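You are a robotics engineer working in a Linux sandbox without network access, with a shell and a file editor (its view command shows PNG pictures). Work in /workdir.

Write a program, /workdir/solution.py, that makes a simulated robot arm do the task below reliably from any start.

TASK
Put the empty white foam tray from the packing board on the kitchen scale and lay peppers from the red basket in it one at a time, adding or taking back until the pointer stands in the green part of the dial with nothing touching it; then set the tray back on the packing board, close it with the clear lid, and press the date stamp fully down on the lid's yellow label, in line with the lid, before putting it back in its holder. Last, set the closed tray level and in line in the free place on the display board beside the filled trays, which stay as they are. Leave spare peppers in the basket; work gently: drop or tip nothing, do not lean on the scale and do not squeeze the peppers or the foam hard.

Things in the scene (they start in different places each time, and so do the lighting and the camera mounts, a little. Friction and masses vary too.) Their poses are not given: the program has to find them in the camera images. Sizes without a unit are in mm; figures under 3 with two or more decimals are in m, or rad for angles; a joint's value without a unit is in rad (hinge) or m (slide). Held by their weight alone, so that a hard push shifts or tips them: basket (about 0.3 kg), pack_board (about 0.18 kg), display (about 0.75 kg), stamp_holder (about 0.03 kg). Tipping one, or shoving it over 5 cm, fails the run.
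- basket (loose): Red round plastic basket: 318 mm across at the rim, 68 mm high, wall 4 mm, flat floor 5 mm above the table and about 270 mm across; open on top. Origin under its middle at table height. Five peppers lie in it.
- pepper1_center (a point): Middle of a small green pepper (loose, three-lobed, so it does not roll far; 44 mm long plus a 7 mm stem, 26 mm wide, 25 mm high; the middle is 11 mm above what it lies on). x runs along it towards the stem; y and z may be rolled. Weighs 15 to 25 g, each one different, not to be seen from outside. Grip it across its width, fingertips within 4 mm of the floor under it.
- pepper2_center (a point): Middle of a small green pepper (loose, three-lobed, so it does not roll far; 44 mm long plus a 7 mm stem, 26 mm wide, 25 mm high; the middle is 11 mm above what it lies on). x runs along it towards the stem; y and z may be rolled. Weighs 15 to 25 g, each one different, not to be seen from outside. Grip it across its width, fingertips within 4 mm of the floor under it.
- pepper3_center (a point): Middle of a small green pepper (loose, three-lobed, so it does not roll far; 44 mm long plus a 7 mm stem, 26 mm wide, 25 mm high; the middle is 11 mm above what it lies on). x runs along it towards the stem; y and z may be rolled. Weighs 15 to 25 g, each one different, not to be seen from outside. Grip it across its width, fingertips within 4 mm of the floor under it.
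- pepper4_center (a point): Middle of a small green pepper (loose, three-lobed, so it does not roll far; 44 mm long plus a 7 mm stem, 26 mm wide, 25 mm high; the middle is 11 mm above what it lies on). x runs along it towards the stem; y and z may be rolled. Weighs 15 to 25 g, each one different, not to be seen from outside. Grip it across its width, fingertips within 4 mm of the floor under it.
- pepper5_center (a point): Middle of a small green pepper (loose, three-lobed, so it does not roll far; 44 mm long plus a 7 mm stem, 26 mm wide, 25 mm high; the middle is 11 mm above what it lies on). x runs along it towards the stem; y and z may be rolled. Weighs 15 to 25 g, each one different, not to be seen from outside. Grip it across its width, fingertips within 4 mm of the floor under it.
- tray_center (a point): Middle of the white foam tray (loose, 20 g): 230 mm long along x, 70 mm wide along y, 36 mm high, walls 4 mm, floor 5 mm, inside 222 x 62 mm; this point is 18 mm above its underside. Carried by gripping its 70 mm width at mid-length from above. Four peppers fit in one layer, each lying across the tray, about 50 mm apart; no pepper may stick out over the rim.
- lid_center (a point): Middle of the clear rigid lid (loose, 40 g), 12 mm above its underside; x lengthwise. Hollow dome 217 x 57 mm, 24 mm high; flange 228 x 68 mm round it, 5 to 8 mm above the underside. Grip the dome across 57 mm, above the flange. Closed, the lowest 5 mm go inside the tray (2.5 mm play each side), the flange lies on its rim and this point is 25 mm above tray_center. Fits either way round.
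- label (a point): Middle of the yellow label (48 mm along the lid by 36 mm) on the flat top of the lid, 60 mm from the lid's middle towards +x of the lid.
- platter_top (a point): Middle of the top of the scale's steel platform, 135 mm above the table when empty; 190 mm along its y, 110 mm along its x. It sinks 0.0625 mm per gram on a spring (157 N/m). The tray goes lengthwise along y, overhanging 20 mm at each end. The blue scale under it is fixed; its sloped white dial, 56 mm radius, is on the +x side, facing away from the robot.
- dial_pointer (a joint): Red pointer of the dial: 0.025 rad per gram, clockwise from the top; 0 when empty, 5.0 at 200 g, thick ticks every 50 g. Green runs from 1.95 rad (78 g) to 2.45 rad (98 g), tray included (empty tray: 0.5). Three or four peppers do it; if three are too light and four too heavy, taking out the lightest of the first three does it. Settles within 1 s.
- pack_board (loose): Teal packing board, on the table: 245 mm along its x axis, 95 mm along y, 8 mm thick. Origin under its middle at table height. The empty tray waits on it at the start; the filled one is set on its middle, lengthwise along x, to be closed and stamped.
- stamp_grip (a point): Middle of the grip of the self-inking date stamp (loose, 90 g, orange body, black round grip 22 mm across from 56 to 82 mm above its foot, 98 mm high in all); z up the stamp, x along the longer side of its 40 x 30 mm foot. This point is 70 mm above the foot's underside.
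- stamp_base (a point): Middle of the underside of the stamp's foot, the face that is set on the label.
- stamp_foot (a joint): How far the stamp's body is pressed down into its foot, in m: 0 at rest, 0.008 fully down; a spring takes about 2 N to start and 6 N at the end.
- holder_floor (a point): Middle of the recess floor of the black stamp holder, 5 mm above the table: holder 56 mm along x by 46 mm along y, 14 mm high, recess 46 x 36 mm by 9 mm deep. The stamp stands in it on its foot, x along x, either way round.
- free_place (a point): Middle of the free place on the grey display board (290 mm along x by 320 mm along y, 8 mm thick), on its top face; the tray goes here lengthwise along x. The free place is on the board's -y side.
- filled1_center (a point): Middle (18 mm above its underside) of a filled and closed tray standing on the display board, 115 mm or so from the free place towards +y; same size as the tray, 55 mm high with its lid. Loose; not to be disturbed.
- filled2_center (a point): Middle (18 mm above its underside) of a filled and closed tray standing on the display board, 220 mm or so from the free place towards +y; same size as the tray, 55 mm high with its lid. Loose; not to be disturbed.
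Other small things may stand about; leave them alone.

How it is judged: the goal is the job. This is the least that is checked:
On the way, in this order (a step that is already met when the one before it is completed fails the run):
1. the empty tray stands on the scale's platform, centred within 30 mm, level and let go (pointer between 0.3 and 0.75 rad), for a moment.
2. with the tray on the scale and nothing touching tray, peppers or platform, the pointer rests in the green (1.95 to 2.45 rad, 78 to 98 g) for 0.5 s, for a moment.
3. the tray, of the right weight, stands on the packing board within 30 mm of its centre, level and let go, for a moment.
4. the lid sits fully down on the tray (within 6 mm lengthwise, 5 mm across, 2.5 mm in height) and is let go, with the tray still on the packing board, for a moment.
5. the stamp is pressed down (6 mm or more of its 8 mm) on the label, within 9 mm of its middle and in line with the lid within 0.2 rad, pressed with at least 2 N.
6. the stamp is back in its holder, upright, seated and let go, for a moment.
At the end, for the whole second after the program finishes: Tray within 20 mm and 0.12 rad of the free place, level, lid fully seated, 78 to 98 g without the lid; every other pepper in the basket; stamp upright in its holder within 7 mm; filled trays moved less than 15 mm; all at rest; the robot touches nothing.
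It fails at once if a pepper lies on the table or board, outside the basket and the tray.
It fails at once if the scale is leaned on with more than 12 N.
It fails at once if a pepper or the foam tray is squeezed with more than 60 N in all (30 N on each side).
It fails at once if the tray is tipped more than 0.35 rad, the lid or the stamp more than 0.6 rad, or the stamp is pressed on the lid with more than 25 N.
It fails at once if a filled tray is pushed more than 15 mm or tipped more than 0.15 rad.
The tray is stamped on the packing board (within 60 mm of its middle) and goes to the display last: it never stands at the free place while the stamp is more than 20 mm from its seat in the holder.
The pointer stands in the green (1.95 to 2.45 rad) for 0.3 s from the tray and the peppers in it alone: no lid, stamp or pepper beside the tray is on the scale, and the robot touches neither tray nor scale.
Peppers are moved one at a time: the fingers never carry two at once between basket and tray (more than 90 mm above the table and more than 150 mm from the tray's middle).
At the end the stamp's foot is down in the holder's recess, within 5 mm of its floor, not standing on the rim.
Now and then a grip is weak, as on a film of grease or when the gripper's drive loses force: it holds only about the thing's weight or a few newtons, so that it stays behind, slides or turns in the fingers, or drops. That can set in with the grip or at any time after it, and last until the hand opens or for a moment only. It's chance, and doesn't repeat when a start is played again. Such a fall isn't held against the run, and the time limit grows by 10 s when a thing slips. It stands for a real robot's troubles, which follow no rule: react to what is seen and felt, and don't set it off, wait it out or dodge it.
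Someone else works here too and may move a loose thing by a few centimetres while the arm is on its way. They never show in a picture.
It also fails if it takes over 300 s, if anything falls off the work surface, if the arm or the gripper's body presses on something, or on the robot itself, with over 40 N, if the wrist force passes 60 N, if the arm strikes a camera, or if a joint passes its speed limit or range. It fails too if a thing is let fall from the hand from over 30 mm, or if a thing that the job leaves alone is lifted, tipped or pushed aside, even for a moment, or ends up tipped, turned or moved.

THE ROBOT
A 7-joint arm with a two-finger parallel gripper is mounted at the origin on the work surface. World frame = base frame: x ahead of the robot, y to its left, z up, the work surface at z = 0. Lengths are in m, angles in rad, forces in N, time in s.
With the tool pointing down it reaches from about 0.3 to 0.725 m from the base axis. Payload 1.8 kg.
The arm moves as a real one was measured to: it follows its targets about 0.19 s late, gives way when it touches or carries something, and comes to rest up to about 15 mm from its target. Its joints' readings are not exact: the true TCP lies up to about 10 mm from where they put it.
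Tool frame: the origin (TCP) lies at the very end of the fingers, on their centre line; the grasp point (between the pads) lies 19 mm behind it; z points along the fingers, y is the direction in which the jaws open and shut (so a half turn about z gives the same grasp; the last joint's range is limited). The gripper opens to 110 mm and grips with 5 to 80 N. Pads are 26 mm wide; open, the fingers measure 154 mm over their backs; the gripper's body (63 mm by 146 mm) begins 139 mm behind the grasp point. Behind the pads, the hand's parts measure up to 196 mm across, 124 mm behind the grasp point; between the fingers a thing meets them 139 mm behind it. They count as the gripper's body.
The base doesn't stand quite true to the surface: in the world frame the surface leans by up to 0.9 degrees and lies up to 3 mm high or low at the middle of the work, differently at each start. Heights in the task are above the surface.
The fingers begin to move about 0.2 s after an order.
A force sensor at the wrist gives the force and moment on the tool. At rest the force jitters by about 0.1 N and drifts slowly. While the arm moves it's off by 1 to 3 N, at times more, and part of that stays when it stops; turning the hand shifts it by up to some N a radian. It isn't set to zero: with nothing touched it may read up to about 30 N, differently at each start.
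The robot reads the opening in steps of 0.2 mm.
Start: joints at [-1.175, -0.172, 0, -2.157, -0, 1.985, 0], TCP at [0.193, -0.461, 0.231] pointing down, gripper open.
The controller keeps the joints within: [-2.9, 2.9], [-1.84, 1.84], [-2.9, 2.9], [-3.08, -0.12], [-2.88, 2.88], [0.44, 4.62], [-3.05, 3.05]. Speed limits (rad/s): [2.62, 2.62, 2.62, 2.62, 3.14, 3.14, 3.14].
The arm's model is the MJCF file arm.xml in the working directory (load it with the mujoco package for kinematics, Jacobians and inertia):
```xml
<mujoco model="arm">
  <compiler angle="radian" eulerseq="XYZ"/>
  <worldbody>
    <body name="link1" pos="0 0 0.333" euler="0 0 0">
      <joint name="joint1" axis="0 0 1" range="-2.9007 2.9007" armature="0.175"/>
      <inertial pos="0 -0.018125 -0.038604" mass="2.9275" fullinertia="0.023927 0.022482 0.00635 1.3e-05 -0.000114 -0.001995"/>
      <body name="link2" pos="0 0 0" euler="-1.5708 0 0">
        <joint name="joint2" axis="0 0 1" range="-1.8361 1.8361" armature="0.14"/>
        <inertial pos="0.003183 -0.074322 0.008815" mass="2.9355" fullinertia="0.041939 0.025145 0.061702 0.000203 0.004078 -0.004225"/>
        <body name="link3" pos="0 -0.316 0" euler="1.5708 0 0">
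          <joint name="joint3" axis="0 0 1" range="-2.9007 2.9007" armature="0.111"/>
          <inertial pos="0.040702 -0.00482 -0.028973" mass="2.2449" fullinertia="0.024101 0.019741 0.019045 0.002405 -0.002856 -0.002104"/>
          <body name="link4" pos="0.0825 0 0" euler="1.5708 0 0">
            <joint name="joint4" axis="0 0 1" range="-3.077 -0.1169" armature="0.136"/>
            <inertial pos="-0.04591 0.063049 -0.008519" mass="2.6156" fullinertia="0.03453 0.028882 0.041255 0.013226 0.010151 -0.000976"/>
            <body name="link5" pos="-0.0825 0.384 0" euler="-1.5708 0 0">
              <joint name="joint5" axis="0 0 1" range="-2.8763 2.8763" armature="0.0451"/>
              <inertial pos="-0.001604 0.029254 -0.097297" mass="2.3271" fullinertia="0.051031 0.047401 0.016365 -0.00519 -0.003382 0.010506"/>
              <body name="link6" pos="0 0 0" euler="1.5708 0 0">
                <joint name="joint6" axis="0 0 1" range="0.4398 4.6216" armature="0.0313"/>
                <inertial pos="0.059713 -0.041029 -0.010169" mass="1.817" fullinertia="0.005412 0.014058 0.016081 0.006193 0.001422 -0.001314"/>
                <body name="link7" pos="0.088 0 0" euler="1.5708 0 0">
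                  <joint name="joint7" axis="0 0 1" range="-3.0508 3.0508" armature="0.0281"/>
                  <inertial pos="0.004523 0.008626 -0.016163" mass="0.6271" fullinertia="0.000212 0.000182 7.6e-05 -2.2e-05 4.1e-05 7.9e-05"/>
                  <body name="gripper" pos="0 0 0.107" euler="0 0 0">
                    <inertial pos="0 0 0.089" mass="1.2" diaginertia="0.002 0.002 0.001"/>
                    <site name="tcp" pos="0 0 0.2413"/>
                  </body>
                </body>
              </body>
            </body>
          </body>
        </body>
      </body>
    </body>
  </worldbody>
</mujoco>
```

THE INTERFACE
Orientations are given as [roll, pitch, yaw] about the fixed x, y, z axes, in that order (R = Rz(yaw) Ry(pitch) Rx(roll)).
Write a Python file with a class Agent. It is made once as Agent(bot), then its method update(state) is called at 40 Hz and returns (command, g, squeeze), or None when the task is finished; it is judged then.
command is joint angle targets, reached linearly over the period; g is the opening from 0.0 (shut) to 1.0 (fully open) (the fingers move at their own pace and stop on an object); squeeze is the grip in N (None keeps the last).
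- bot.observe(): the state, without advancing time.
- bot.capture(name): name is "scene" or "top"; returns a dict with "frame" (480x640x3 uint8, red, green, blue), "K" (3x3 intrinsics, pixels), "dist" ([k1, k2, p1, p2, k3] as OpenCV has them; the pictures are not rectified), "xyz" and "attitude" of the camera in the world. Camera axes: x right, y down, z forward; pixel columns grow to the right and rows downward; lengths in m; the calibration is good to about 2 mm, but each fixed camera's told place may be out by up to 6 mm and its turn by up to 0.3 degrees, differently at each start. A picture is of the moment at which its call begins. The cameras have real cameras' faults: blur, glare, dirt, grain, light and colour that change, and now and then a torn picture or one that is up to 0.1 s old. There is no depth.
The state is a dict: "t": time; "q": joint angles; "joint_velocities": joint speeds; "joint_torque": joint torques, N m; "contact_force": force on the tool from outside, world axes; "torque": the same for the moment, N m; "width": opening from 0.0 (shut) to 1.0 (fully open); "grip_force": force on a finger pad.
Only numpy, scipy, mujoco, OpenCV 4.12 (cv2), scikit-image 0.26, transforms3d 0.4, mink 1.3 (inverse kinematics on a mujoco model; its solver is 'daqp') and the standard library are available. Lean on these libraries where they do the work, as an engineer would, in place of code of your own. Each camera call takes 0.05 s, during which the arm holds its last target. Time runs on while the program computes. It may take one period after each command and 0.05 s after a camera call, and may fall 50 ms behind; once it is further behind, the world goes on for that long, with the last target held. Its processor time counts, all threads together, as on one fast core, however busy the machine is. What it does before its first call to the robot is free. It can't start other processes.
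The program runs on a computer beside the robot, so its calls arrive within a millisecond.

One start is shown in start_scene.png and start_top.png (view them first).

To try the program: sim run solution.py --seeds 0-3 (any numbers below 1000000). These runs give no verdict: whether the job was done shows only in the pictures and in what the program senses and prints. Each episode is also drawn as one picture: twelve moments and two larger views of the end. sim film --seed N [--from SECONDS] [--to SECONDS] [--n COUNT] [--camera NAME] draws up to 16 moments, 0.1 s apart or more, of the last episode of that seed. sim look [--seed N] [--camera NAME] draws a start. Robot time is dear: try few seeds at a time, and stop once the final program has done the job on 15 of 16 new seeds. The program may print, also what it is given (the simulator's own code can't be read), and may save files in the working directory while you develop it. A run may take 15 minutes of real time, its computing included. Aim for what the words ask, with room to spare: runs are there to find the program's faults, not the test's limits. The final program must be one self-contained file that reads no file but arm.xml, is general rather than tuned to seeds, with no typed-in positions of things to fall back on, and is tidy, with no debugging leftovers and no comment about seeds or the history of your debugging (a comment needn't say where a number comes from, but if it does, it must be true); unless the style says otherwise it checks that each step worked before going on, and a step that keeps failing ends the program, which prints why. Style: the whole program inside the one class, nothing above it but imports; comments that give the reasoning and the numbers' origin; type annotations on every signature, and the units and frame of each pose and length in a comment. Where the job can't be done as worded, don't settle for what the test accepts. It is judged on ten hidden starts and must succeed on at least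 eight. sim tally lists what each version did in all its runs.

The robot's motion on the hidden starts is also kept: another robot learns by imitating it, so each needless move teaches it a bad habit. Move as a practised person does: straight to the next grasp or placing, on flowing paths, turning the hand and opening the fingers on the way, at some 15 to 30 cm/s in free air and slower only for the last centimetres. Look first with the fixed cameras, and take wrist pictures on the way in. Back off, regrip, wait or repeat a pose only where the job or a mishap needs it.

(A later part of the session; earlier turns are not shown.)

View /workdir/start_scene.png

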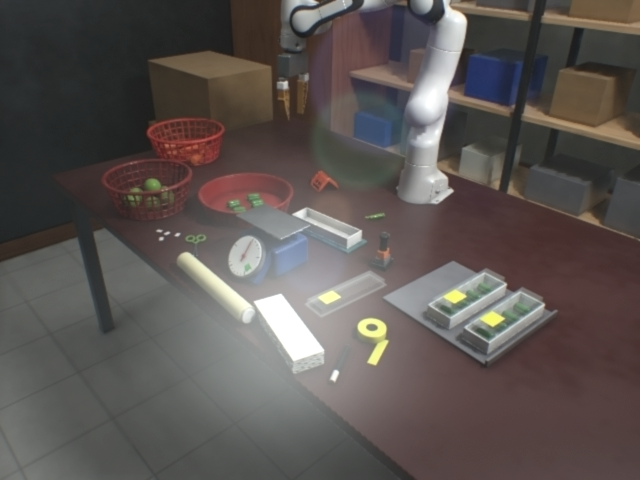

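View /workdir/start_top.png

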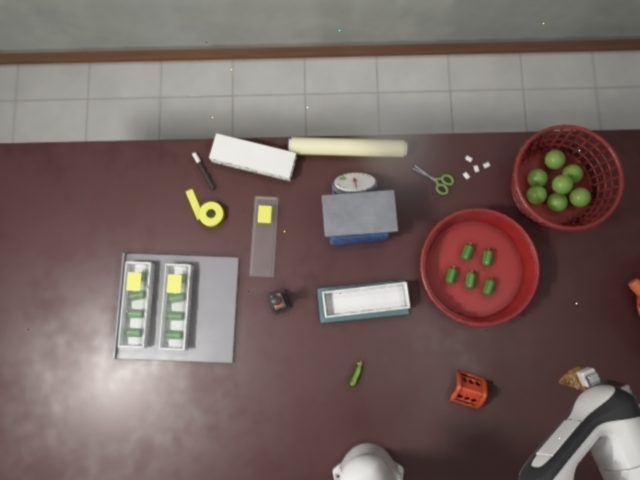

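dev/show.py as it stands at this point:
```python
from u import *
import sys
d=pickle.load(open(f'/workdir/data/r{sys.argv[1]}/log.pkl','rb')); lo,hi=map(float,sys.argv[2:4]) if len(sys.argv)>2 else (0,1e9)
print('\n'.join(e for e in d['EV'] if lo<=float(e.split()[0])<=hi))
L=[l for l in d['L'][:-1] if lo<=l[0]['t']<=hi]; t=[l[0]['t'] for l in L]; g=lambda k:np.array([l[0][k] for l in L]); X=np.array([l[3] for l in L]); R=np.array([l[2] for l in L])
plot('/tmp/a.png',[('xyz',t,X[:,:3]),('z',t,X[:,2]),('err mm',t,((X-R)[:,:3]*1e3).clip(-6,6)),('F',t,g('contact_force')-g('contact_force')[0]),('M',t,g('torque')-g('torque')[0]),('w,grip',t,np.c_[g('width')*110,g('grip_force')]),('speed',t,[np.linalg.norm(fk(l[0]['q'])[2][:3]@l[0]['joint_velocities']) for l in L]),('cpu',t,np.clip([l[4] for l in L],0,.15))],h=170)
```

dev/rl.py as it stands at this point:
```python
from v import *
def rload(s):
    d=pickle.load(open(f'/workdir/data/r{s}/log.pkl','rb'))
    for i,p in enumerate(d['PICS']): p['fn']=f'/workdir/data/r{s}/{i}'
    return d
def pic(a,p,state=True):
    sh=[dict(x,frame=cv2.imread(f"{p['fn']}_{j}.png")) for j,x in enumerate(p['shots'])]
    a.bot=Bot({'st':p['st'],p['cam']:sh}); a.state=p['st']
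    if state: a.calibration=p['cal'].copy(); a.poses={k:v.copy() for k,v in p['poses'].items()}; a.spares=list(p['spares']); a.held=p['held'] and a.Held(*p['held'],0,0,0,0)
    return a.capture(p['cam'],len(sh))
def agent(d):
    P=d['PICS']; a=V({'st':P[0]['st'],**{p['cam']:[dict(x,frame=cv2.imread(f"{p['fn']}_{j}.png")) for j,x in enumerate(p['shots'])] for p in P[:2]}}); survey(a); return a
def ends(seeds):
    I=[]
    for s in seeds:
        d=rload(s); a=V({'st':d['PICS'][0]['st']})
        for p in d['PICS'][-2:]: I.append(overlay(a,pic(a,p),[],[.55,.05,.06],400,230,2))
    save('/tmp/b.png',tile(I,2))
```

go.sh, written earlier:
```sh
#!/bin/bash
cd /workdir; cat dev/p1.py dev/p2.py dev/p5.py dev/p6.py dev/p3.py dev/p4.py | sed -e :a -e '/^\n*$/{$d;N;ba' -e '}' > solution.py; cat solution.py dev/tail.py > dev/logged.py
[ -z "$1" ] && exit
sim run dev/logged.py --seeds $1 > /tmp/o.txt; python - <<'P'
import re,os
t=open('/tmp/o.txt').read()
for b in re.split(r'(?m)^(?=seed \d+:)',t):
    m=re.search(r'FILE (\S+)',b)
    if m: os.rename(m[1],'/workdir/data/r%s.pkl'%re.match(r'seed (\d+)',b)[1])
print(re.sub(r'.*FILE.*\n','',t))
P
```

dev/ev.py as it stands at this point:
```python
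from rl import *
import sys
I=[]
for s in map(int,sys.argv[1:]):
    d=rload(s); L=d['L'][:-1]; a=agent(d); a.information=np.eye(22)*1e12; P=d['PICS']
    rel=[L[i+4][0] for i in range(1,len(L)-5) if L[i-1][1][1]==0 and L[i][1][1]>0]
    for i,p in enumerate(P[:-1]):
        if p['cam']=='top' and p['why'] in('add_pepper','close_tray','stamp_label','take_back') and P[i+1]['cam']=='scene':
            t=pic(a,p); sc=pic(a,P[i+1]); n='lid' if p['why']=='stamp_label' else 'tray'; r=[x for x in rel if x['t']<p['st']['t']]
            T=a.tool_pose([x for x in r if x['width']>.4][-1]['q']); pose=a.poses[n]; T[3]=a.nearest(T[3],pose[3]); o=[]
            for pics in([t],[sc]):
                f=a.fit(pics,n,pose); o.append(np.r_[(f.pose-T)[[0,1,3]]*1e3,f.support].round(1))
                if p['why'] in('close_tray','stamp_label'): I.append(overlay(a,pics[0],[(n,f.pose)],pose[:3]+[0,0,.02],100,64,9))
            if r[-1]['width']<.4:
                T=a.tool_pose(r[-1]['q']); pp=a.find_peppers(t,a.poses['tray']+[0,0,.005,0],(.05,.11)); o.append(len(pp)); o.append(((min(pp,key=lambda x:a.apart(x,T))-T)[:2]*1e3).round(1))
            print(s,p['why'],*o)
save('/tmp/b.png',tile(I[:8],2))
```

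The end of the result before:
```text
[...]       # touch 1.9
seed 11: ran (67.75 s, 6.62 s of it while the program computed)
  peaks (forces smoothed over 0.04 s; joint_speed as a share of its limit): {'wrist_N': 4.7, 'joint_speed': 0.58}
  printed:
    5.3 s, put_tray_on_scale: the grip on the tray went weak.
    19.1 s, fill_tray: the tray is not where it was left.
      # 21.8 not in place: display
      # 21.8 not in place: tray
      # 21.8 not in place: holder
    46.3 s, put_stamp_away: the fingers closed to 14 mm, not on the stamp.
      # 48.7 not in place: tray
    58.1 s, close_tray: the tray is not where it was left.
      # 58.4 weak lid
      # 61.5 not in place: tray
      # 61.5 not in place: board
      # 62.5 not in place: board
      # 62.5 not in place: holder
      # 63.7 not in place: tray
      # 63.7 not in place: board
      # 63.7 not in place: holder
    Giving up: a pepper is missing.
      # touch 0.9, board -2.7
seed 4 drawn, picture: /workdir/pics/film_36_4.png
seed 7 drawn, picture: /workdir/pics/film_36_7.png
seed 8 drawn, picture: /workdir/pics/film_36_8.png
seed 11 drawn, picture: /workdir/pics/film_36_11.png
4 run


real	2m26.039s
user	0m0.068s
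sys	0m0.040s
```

```bash
cd /workdir/dev; export OMP_NUM_THREADS=1; cat > lint.py <<'E'
import ast,re,sys
s=open('/workdir/solution.py').read(); t=ast.parse(s); c=t.body[-1]
D={n.name for n in c.body if hasattr(n,'name')}|{x.id for n in c.body if isinstance(n,ast.Assign) for g in n.targets for x in ast.walk(g) if isinstance(x,ast.Name)}
A=[n for n in ast.walk(c) if isinstance(n,ast.Attribute) and getattr(n.value,'id','')=='self']
D|={n.attr for n in A if isinstance(n.ctx,ast.Store)}; U={n.attr for n in A if isinstance(n.ctx,ast.Load)}
if D-U-{'__init__','update'}: print('unused',D-U-{'__init__','update'})
for f in ast.walk(c):
    if isinstance(f,ast.FunctionDef) and (f.returns is None or any(a.annotation is None and a.arg!='self' for a in f.args.args)): print('unannotated',f.name)
if U-D: sys.exit(f'undefined {U-D}')
E
sed -i 's/^\[ -z/python dev\/lint.py || exit\n[ -z/' go.sh
python show.py 8 9 37 | grep -E "tray|dial"; python show.py 11 9 23; python show.py 11 57 59; python - <<'E'
from rl import *
I=[]
for s,ts in((8,(17.4,)),(11,(19.1,21.8,58.1,61.5))):
    d=rload(s); a=agent(d)
    for t in ts:
        for p in d['PICS']:
            if -.3<p['st']['t']-t<.25:
                c=pic(a,p); T=a.poses['tray']; I.append(overlay(a,c,[('tray',T)],T[:3]+[0,0,.03],120,90,4))
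                if p['cam']=='top': print(s,t,a.peppers_in_tray(c),len(a.find_peppers(c,a.poses['basket'],.13)))
save('/tmp/b.png',tile(I,4))
E
```

View /tmp/b.png

```text
11.3 dial top [20.    0.33]
11.3 dial scene [20.44  0.19]
11.3 fit tray top+scene [-1.64 -1.1  -0.    1.32] 0.75
17.4 dial top [39.93  0.47]
17.4 dial scene [40.15  0.16]
17.4 fit tray top+scene [ -9.51  -1.33  -0.01 -12.92] 0.65
20.1 in_place tray True
20.1 fit tray top+scene [ 0.64  0.27 -0.    7.11] 0.62
20.1 dial top [40.16  0.5 ]
20.1 dial scene [40.13  0.17]
20.1 fit tray top+scene [-0.56 -0.1  -0.    2.23] 0.64
23.1 dial top [39.86  0.48]
23.1 dial scene [40.15  0.16]
23.1 fit tray top+scene [-2.05 -0.6  -0.   -3.81] 0.73
29.3 dial top [56.75  0.8 ]
29.3 dial scene [55.4   0.16]
29.3 fit tray top+scene [-2.13  0.03 -0.   -7.69] 0.74
33.1 dial scene [72.99  0.22]
35.5 dial top [72.53  0.88]
35.5 dial scene [73.1   0.21]
35.5 fit tray top+scene [-10.42  -1.02  -0.   -16.66] 0.54
11.1 in_place basket True
11.9 TOUCH 0.94
12.4 fit hand top+scene [-0.2  -0.06 -0.01  0.  ] 0.7
12.5 GRIP pepper 21.98 11.99 [ 1.14  0.   -1.15] -0.5
12.5 dial top [ 0. inf]
12.5 dial scene [20.4   0.22]
12.5 fit tray top+scene [-2.66 -0.69 -0.   -7.5 ] 0.64
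18.0 in_place basket True
18.9 fit hand top+scene [-0.04 -0.04  0.   -0.  ] 0.67
19.1 GRIP pepper 22.22 11.98 [ 0.29  0.   -1.84] -0.48
19.1 dial top [41.01  0.54]
19.1 dial scene [41.06  0.18]
19.1 fit tray top+scene [ -7.06   0.53  -0.01 -20.56] 0.53
21.8 in_place display False
21.8 fit display top+scene [-6.18  1.53 -0.    6.66] 0.87
21.8 in_place basket True
21.8 fit basket top+scene [-0.12  1.22 -0.    0.03] 0.68
21.8 in_place tray False
21.8 fit tray top+scene [-2.6  -0.17 -0.01 -7.71] 0.67
21.8 in_place board True
21.8 fit board top+scene [ 1.76  3.65 -0.01  5.98] 0.91
21.8 in_place lid True
21.8 fit stand top+scene [0.05 0.01 0.03 0.01] 0.54
21.8 fit stand top+scene [-0.02 -0.02 -0.01 -0.  ] 0.32
21.8 fit stand top+scene [-0.02 -0.02 -0.01 -0.  ] 0.32
21.8 fit stand top+scene [-0.02 -0.02 -0.01 -0.  ] 0.32
21.8 fit stand top+scene [-0.02 -0.02 -0.01 -0.  ] 0.32
21.8 fit stand top+scene [-0.05 -0.06  0.   -0.  ] 0.37
21.8 in_place holder False
21.8 fit holder top+scene [  0.48   3.01   0.02 -73.23] 0.57
21.8 fit stamp top+scene [0.03 0.   0.04 0.  ] 0.51
21.8 fit stamp top+scene [-0.05  0.02 -0.01 -0.  ] 0.22
21.8 fit stamp top+scene [ 0.06 -0.02 -0.02  0.  ] 0.41
21.8 fit stamp top+scene [ 0.01 -0.05 -0.01  0.  ] 0.35
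21.8 fit stamp top+scene [ 0.06  0.04 -0.03  0.  ] 0.32
21.8 fit stamp top+scene [ 0.01 -0.03 -0.01  0.  ] 0.49
21.8 fit stamp top+scene [ 0.05  0.02  0.01 -0.  ] 0.34
21.8 fit stamp top+scene [ 0.    0.   -0.01 -0.  ] 0.29
21.8 fit stamp top+scene [-0.03 -0.05  0.04 -0.  ] 0.33
21.8 fit stamp top+scene [-0.1  -0.06 -0.03 -0.  ] 0.27
21.8 fit stamp top+scene [-0.01 -0.01 -0.   -0.  ] 0.18
21.8 fit stamp top+scene [-0.04  0.01  0.02 -0.  ] 0.24
21.8 dial top [41.76  0.48]
21.8 dial scene [40.99  0.18]
21.8 fit tray top+scene [ 0.02 -0.07 -0.01 -0.5 ] 0.67
57.0 in_place lid True
58.0 fit hand top+scene [ 0.14  0.03  0.16 -0.01] 0.69
58.1 GRIP lid 53.99 20.0 [ -0.53   0.   -11.45] -0.08
58.1 fit tray top+scene [ 5.22 -1.14 -0.   15.  ] 0.52
8 17.4 [array([-0.023,  0.003,  0.005, -1.568])] 0
11 19.1 [array([-0.021, -0.001,  0.005,  1.584])] 0
11 21.8 [array([-0.022, -0.002,  0.005,  1.644])] 4
11 58.1 [array([ 0.023, -0.004,  0.005,  1.607]), array([ 0.071, -0.005,  0.005,  1.625]), array([-0.023, -0.003,  0.005,  1.604])] 1
11 61.5 [array([ 0.07 , -0.005,  0.005,  1.601]), array([ 0.023, -0.004,  0.005,  1.594])] 1
```

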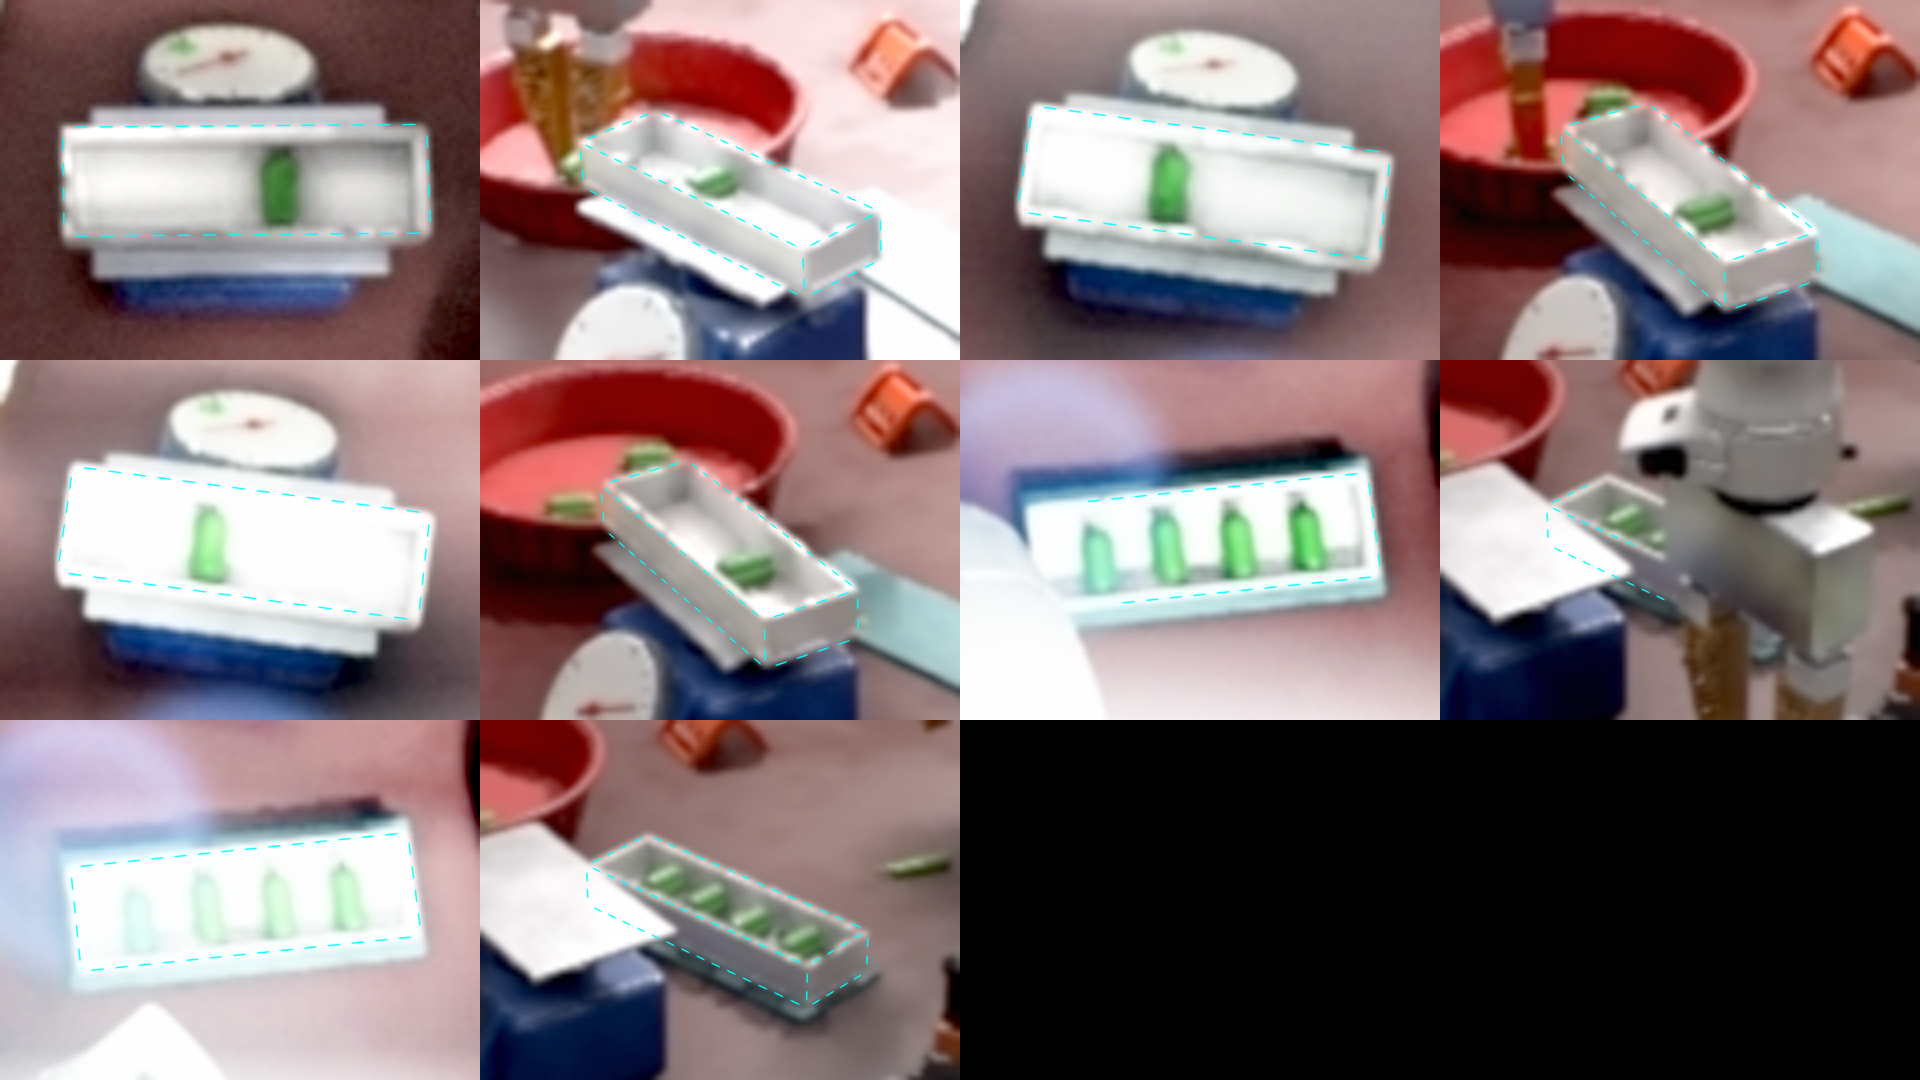

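```bash
cd /workdir/dev; export OMP_NUM_THREADS=1; cat > tv.py <<'E'
from rl import *
import sys
R={}
for s in map(int,sys.argv[1:]):
    d=rload(s); L=d['L'][:-1]; a=agent(d); a.information=np.eye(22)*1e12; P=d['PICS']; base=a.shapes['tray']; ve=a.visible_edges
    rel=[L[i+4][0] for i in range(1,len(L)-5) if L[i-1][1][1]==0 and L[i][1][1]>0 and L[i][0]['width']>.58]
    def sil(which):
        def f(pic_,n,o,Rr,al=False):
            p,m,h=ve(pic_,n,o,Rr,al)
            if pic_.camera not in which: return p,m,h
            eye=a.camera_frame(pic_.camera)[0]; k=~a.behind(p+(p-eye)*.2,eye,base.solids,o,Rr,-.0003); k|=(p[:,2]<o[2]+.035); return p[k],m[k],h[k]
        return f
    for i,p in enumerate(P[:-1]):
        r=[x for x in rel if x['t']<p['st']['t']]
        if p['cam']=='top' and p['why']=='grip' and r and p['st']['width']<.55 and 'lid' in p['poses'] and p['st']['t']<60:
            pics=[pic(a,p),pic(a,P[i+1])]; pose=a.poses['tray'].copy()
            if a.apart(a.tool_pose(),pose)<.15: continue
            T=a.tool_pose(r[-1]['q']); T[3]=a.nearest(T[3],np.pi/2); pose=a.compose(T,a.relative(T,pose)*[1,0,1,0]); o=[]
            both=a.Shape(np.vstack([base.edges,base.sides[-1]]),base.solids,base.sides[:-1])
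            for sh,v,sl in((base,ve,4),(base,ve,0),(both,ve,0),(both,ve,4),(both,sil(['scene']),0),(both,sil(['scene','top']),0)):
                a.shapes['tray']=sh; a.visible_edges=v; f=a.fit(pics,'tray',pose+[.0,.0,0,0],slack=sl); o.append(a.relative(pose,f.pose)[[0,1,3]]*1e3)
            R.setdefault(pose[2]>.1,[]).append(o); print(s,int(pose[2]>.1),*np.round(o,1))
for k,v in R.items(): print(k,*np.sqrt((np.array(v)**2).mean(0)).round(1))
E
python tv.py 2 3 4 5 7 8 11
```

```text
2 1 [ 2.2 -0.4 -4.7] [ 2.2 -0.4 -4.8] [ 2.2 -0.5 -5.4] [ 2.2 -0.5 -5.4] [ 2.4 -0.5 -5.5] [ 3.  -3.9 -6.3]
2 1 [ 0.9  0.2 -5. ] [ 0.9  0.2 -5. ] [ 0.9  0.  -6.3] [ 0.9  0.  -6.3] [ 1.   0.  -6.5] [ 1.6 -3.2 -6.5]
3 1 [ 0.7  1.7 -3.1] [ 0.7  1.7 -3. ] [ 0.7  1.3 -3.5] [ 0.7  1.3 -3.5] [ 0.8  1.4 -1.8] [ 0.8 -1.3 -1.3]
3 1 [ 0.5  2.  -2.7] [ 0.5  2.  -2.9] [ 0.5  1.3 -2.7] [ 0.4  1.4 -2.8] [ 0.6  1.4 -1.1] [ 0.7 -1.  -0.9]
3 1 [ 0.4  1.9 -1.8] [ 0.4  1.9 -1.9] [ 0.4  1.3 -1.9] [ 0.4  1.3 -1.8] [ 0.5  1.3 -0.3] [ 0.7 -1.1 -0.2]
3 1 [ 0.5  1.9 -1.4] [ 0.5  1.9 -1.4] [ 0.5  1.4 -1.6] [ 0.5  1.4 -1.6] [0.6 1.5 0.1] [ 0.8 -1.2  0.5]
3 1 [ 0.3  1.9 -1.7] [ 0.3  1.9 -1.8] [ 0.1 -1.6 -7.3] [ 0.1 -1.4 -7.2] [ 0.6 -1.7 -9.6] [ 0.4 -1.2 -0.4]
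3 0 [ 0.2  1.2 -3.1] [ 0.2  1.2 -3.1] [ 0.3  1.  -3.8] [ 0.3  1.  -3.7] [ 0.4  0.9 -4.6] [ 0.5  0.7 -4.1]
4 1 [ 2.7  1.3 -0.5] [ 2.7  1.3 -0.8] [2.7 0.5 3.5] [2.7 0.5 3.6] [2.7 0.5 4.4] [2.6 1.4 2.1]
4 1 [ 0.6  1.  -7.5] [ 0.7  1.  -7.3] [ 0.6  0.7 -5.6] [ 0.6  0.7 -5.5] [ 0.7  0.6 -2.5] [0.7 0.8 2.5]
4 1 [ 0.2  1.7 -3.3] [ 0.2  1.6 -3.5] [ 0.2  1.2 -2.7] [ 0.3  1.2 -2.6] [ 0.3  1.2 -1.4] [0.4 1.3 3.5]
4 1 [-0.3  1.4 -6. ] [-0.3  1.5 -5. ] [-0.4  0.7 -4.8] [-0.4  0.7 -4.7] [-0.4  0.7 -2.6] [-0.4  1.1  1.2]
4 0 [-1.2  1.1 -2.2] [-1.2  1.   0.1] [-1.4  0.8 -5.8] [-1.4  0.7 -7.2] [-1.3  0.8 -7.1] [-1.8  0.4 -4. ]
5 1 [1.2 1.9 0.1] [1.2 1.8 0.5] [1.4 0.7 0.1] [ 1.4  0.7 -0.1] [ 1.5  0.7 -1.2] [ 2.  -0.1  0.1]
5 1 [0.4 2.4 0.4] [0.4 2.4 0.3] [ 0.6  1.5 -0.3] [ 0.6  1.5 -0.3] [ 0.7  1.6 -1.3] [1.2 0.7 0.5]
5 1 [0.5 2.4 1.3] [0.5 2.4 0.6] [ 0.7  1.4 -0.4] [ 0.7  1.4 -0.5] [ 0.8  1.4 -1.5] [1.3 0.7 0.5]
5 1 [ 0.5  2.2 -0.2] [ 0.6  2.1 -1.1] [0.7 0.2 8.1] [0.8 0.3 5.9] [ 0.8  0.1 11. ] [1.3 0.3 1.9]
5 0 [0.3 0.9 7.1] [0.3 0.9 7.1] [0.5 0.5 5.8] [0.5 0.5 5.8] [0.6 0.5 6.4] [0.8 0.1 6.6]
7 1 [-0.   1.1 -0.4] [-0.   1.   0.2] [-0.   0.9  2.3] [-0.4  4.4 -4.8] [-0.   0.9  3.4] [ 0.6 -2.7 -0.2]
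7 1 [0.1 2.  1.7] [0.1 2.  2. ] [0.1 1.5 2.4] [-0.2  6.   0.7] [0.2 1.6 3.1] [ 0.5 -1.8  1.9]
7 1 [0.1 2.2 7.7] [0.1 2.1 7.7] [0.1 1.8 9.7] [-0.3  5.  12.9] [0.2 1.6 8.1] [ 0.7 -1.8  5.2]
7 1 [-0.2  2.4  5.5] [-0.2  2.4  5.6] [-0.1  1.4  7. ] [-0.5  4.6  9. ] [-0.1  1.4  8.5] [-0.1 -1.9  2. ]
7 0 [ 0.1 -0.3 -1.3] [ 0.1 -0.3 -1.2] [ 0.2 -0.6 -1.1] [ 0.2 -0.7 -1.1] [ 0.3 -0.8 -0.1] [ 0.5 -1.3 -0.2]
8 1 [-1.1  1.7  2.3] [-1.1  1.7  2.3] [-0.9  0.7  3.4] [-0.9  0.7  3.4] [-1.   0.7  4.5] [-0.5 -0.3  2.4]
8 1 [ -0.3  10.5 -10.4] [-0.   1.5 -0.5] [ 0.5  0.2 -0.7] [ -0.2   5.6 -20.3] [ 0.4  0.3 -0.1] [ 0.5  0.3 -0.3]
8 1 [-0.6  2.3  4.2] [-0.6  2.3  4.2] [-0.4  1.2  1.3] [-0.3  0.8 -0.8] [-0.4  1.  -0.5] [0.  0.5 1.2]
8 1 [-0.   2.4  1.1] [-0.   2.5  0.1] [ 0.1 -0.5 -4.6] [ 0.1 -0.5 -4.7] [ 0.1 -0.5 -5.2] [0.6 0.6 1.9]
8 1 [-0.3 11.1 -7.6] [-0.2  1.4  0.7] [0.1 0.4 2.5] [0.1 0.4 2.6] [0.1 0.3 2.9] [0.2 0.3 1.8]
8 1 [-0.6 10.3 -7.1] [-0.2  1.5  1.3] [0.1 0.5 1.7] [0.1 0.5 1.7] [0.1 0.4 2.1] [0.2 0.4 1.3]
8 1 [ -0.6  10.6 -11.6] [-0.2  1.6  3.7] [-0.1  0.7  4.9] [-0.1  0.7  4.9] [-0.1  0.6  5.4] [0.2 0.6 0.6]
8 1 [ -0.7  10.8 -11.1] [-0.2  1.6  3.5] [-0.1  0.8  5. ] [-0.3  6.4 -4.9] [-0.   0.7  5.5] [0.1 0.7 0.9]
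8 1 [-0.7 10.9 -9.4] [-0.3  1.6  4.8] [-0.1  0.8  4.9] [-0.1  0.8  4.9] [-0.1  0.7  5.3] [0.1 0.8 1. ]
8 1 [-0.5 10.9 -7.5] [-0.3  2.   0.5] [-0.1  1.  -0.5] [-0.1  1.  -0.3] [ 0.   1.  -0.3] [ 0.1  0.9 -0.2]
8 1 [-0.5 10.8 -8.1] [-0.3  2.5 -1.3] [-0.   1.  -0.5] [-0.   1.  -0.5] [ 0.   0.9 -0.4] [ 0.1  1.  -0.6]
11 1 [-1.1  2.7 -8.9] [-1.1  2.7 -6.3] [-0.9 -0.5 -6. ] [ -1.1   4.8 -11.7] [ -1.   -0.3 -10.7] [ -0.9  -1.1 -11.2]
11 1 [ -0.6   8.7 -22.1] [-0.2  2.8 -6.7] [ -0.1  -0.2 -13. ] [ -0.2  -0.2 -12.2] [ -0.2  -0.1 -14.1] [-0.  -0.2 -6.9]
11 1 [ -0.    7.5 -13.9] [ 0.1  2.8 -6.4] [  0.2   0.  -13.1] [  0.2  -0.  -12.4] [  0.2  -0.1 -14.9] [ 0.1 -0.3 -9.7]
11 1 [ 0.1  3.2 -7.6] [ 0.1  3.1 -4.1] [ 0.2 -0.7 -5.4] [ 0.2 -0.7 -5.6] [ 0.2 -0.7 -4.5] [ 0.2 -0.3 -4.7]
11 1 [ 0.1  6.  -5.2] [  0.3   0.8 -20. ] [  0.2  -1.9 -13.1] [-0.   6.7 -5. ] [  0.   -2.1 -13.3] [ -0.1  -1.2 -15.6]
11 0 [-1.7 -5.  14.8] [ 1.7 -0.1  4.5] [ 1.5 -0.4  5.3] [-1.2 -6.6  6.3] [ 1.4 -0.4  4.7] [ 0.9 -0.9  4.1]
True [0.8 5.8 7.2] [0.8 1.9 5. ] [0.8 1.  5.7] [0.8 2.8 6.6] [0.8 1.  6.3] [1.  1.4 4.5]
False [0.9 2.4 7.6] [1.  0.8 4.1] [1.  0.7 4.7] [0.9 3.  5.3] [0.9 0.7 5.2] [1.  0.8 4.3]
```

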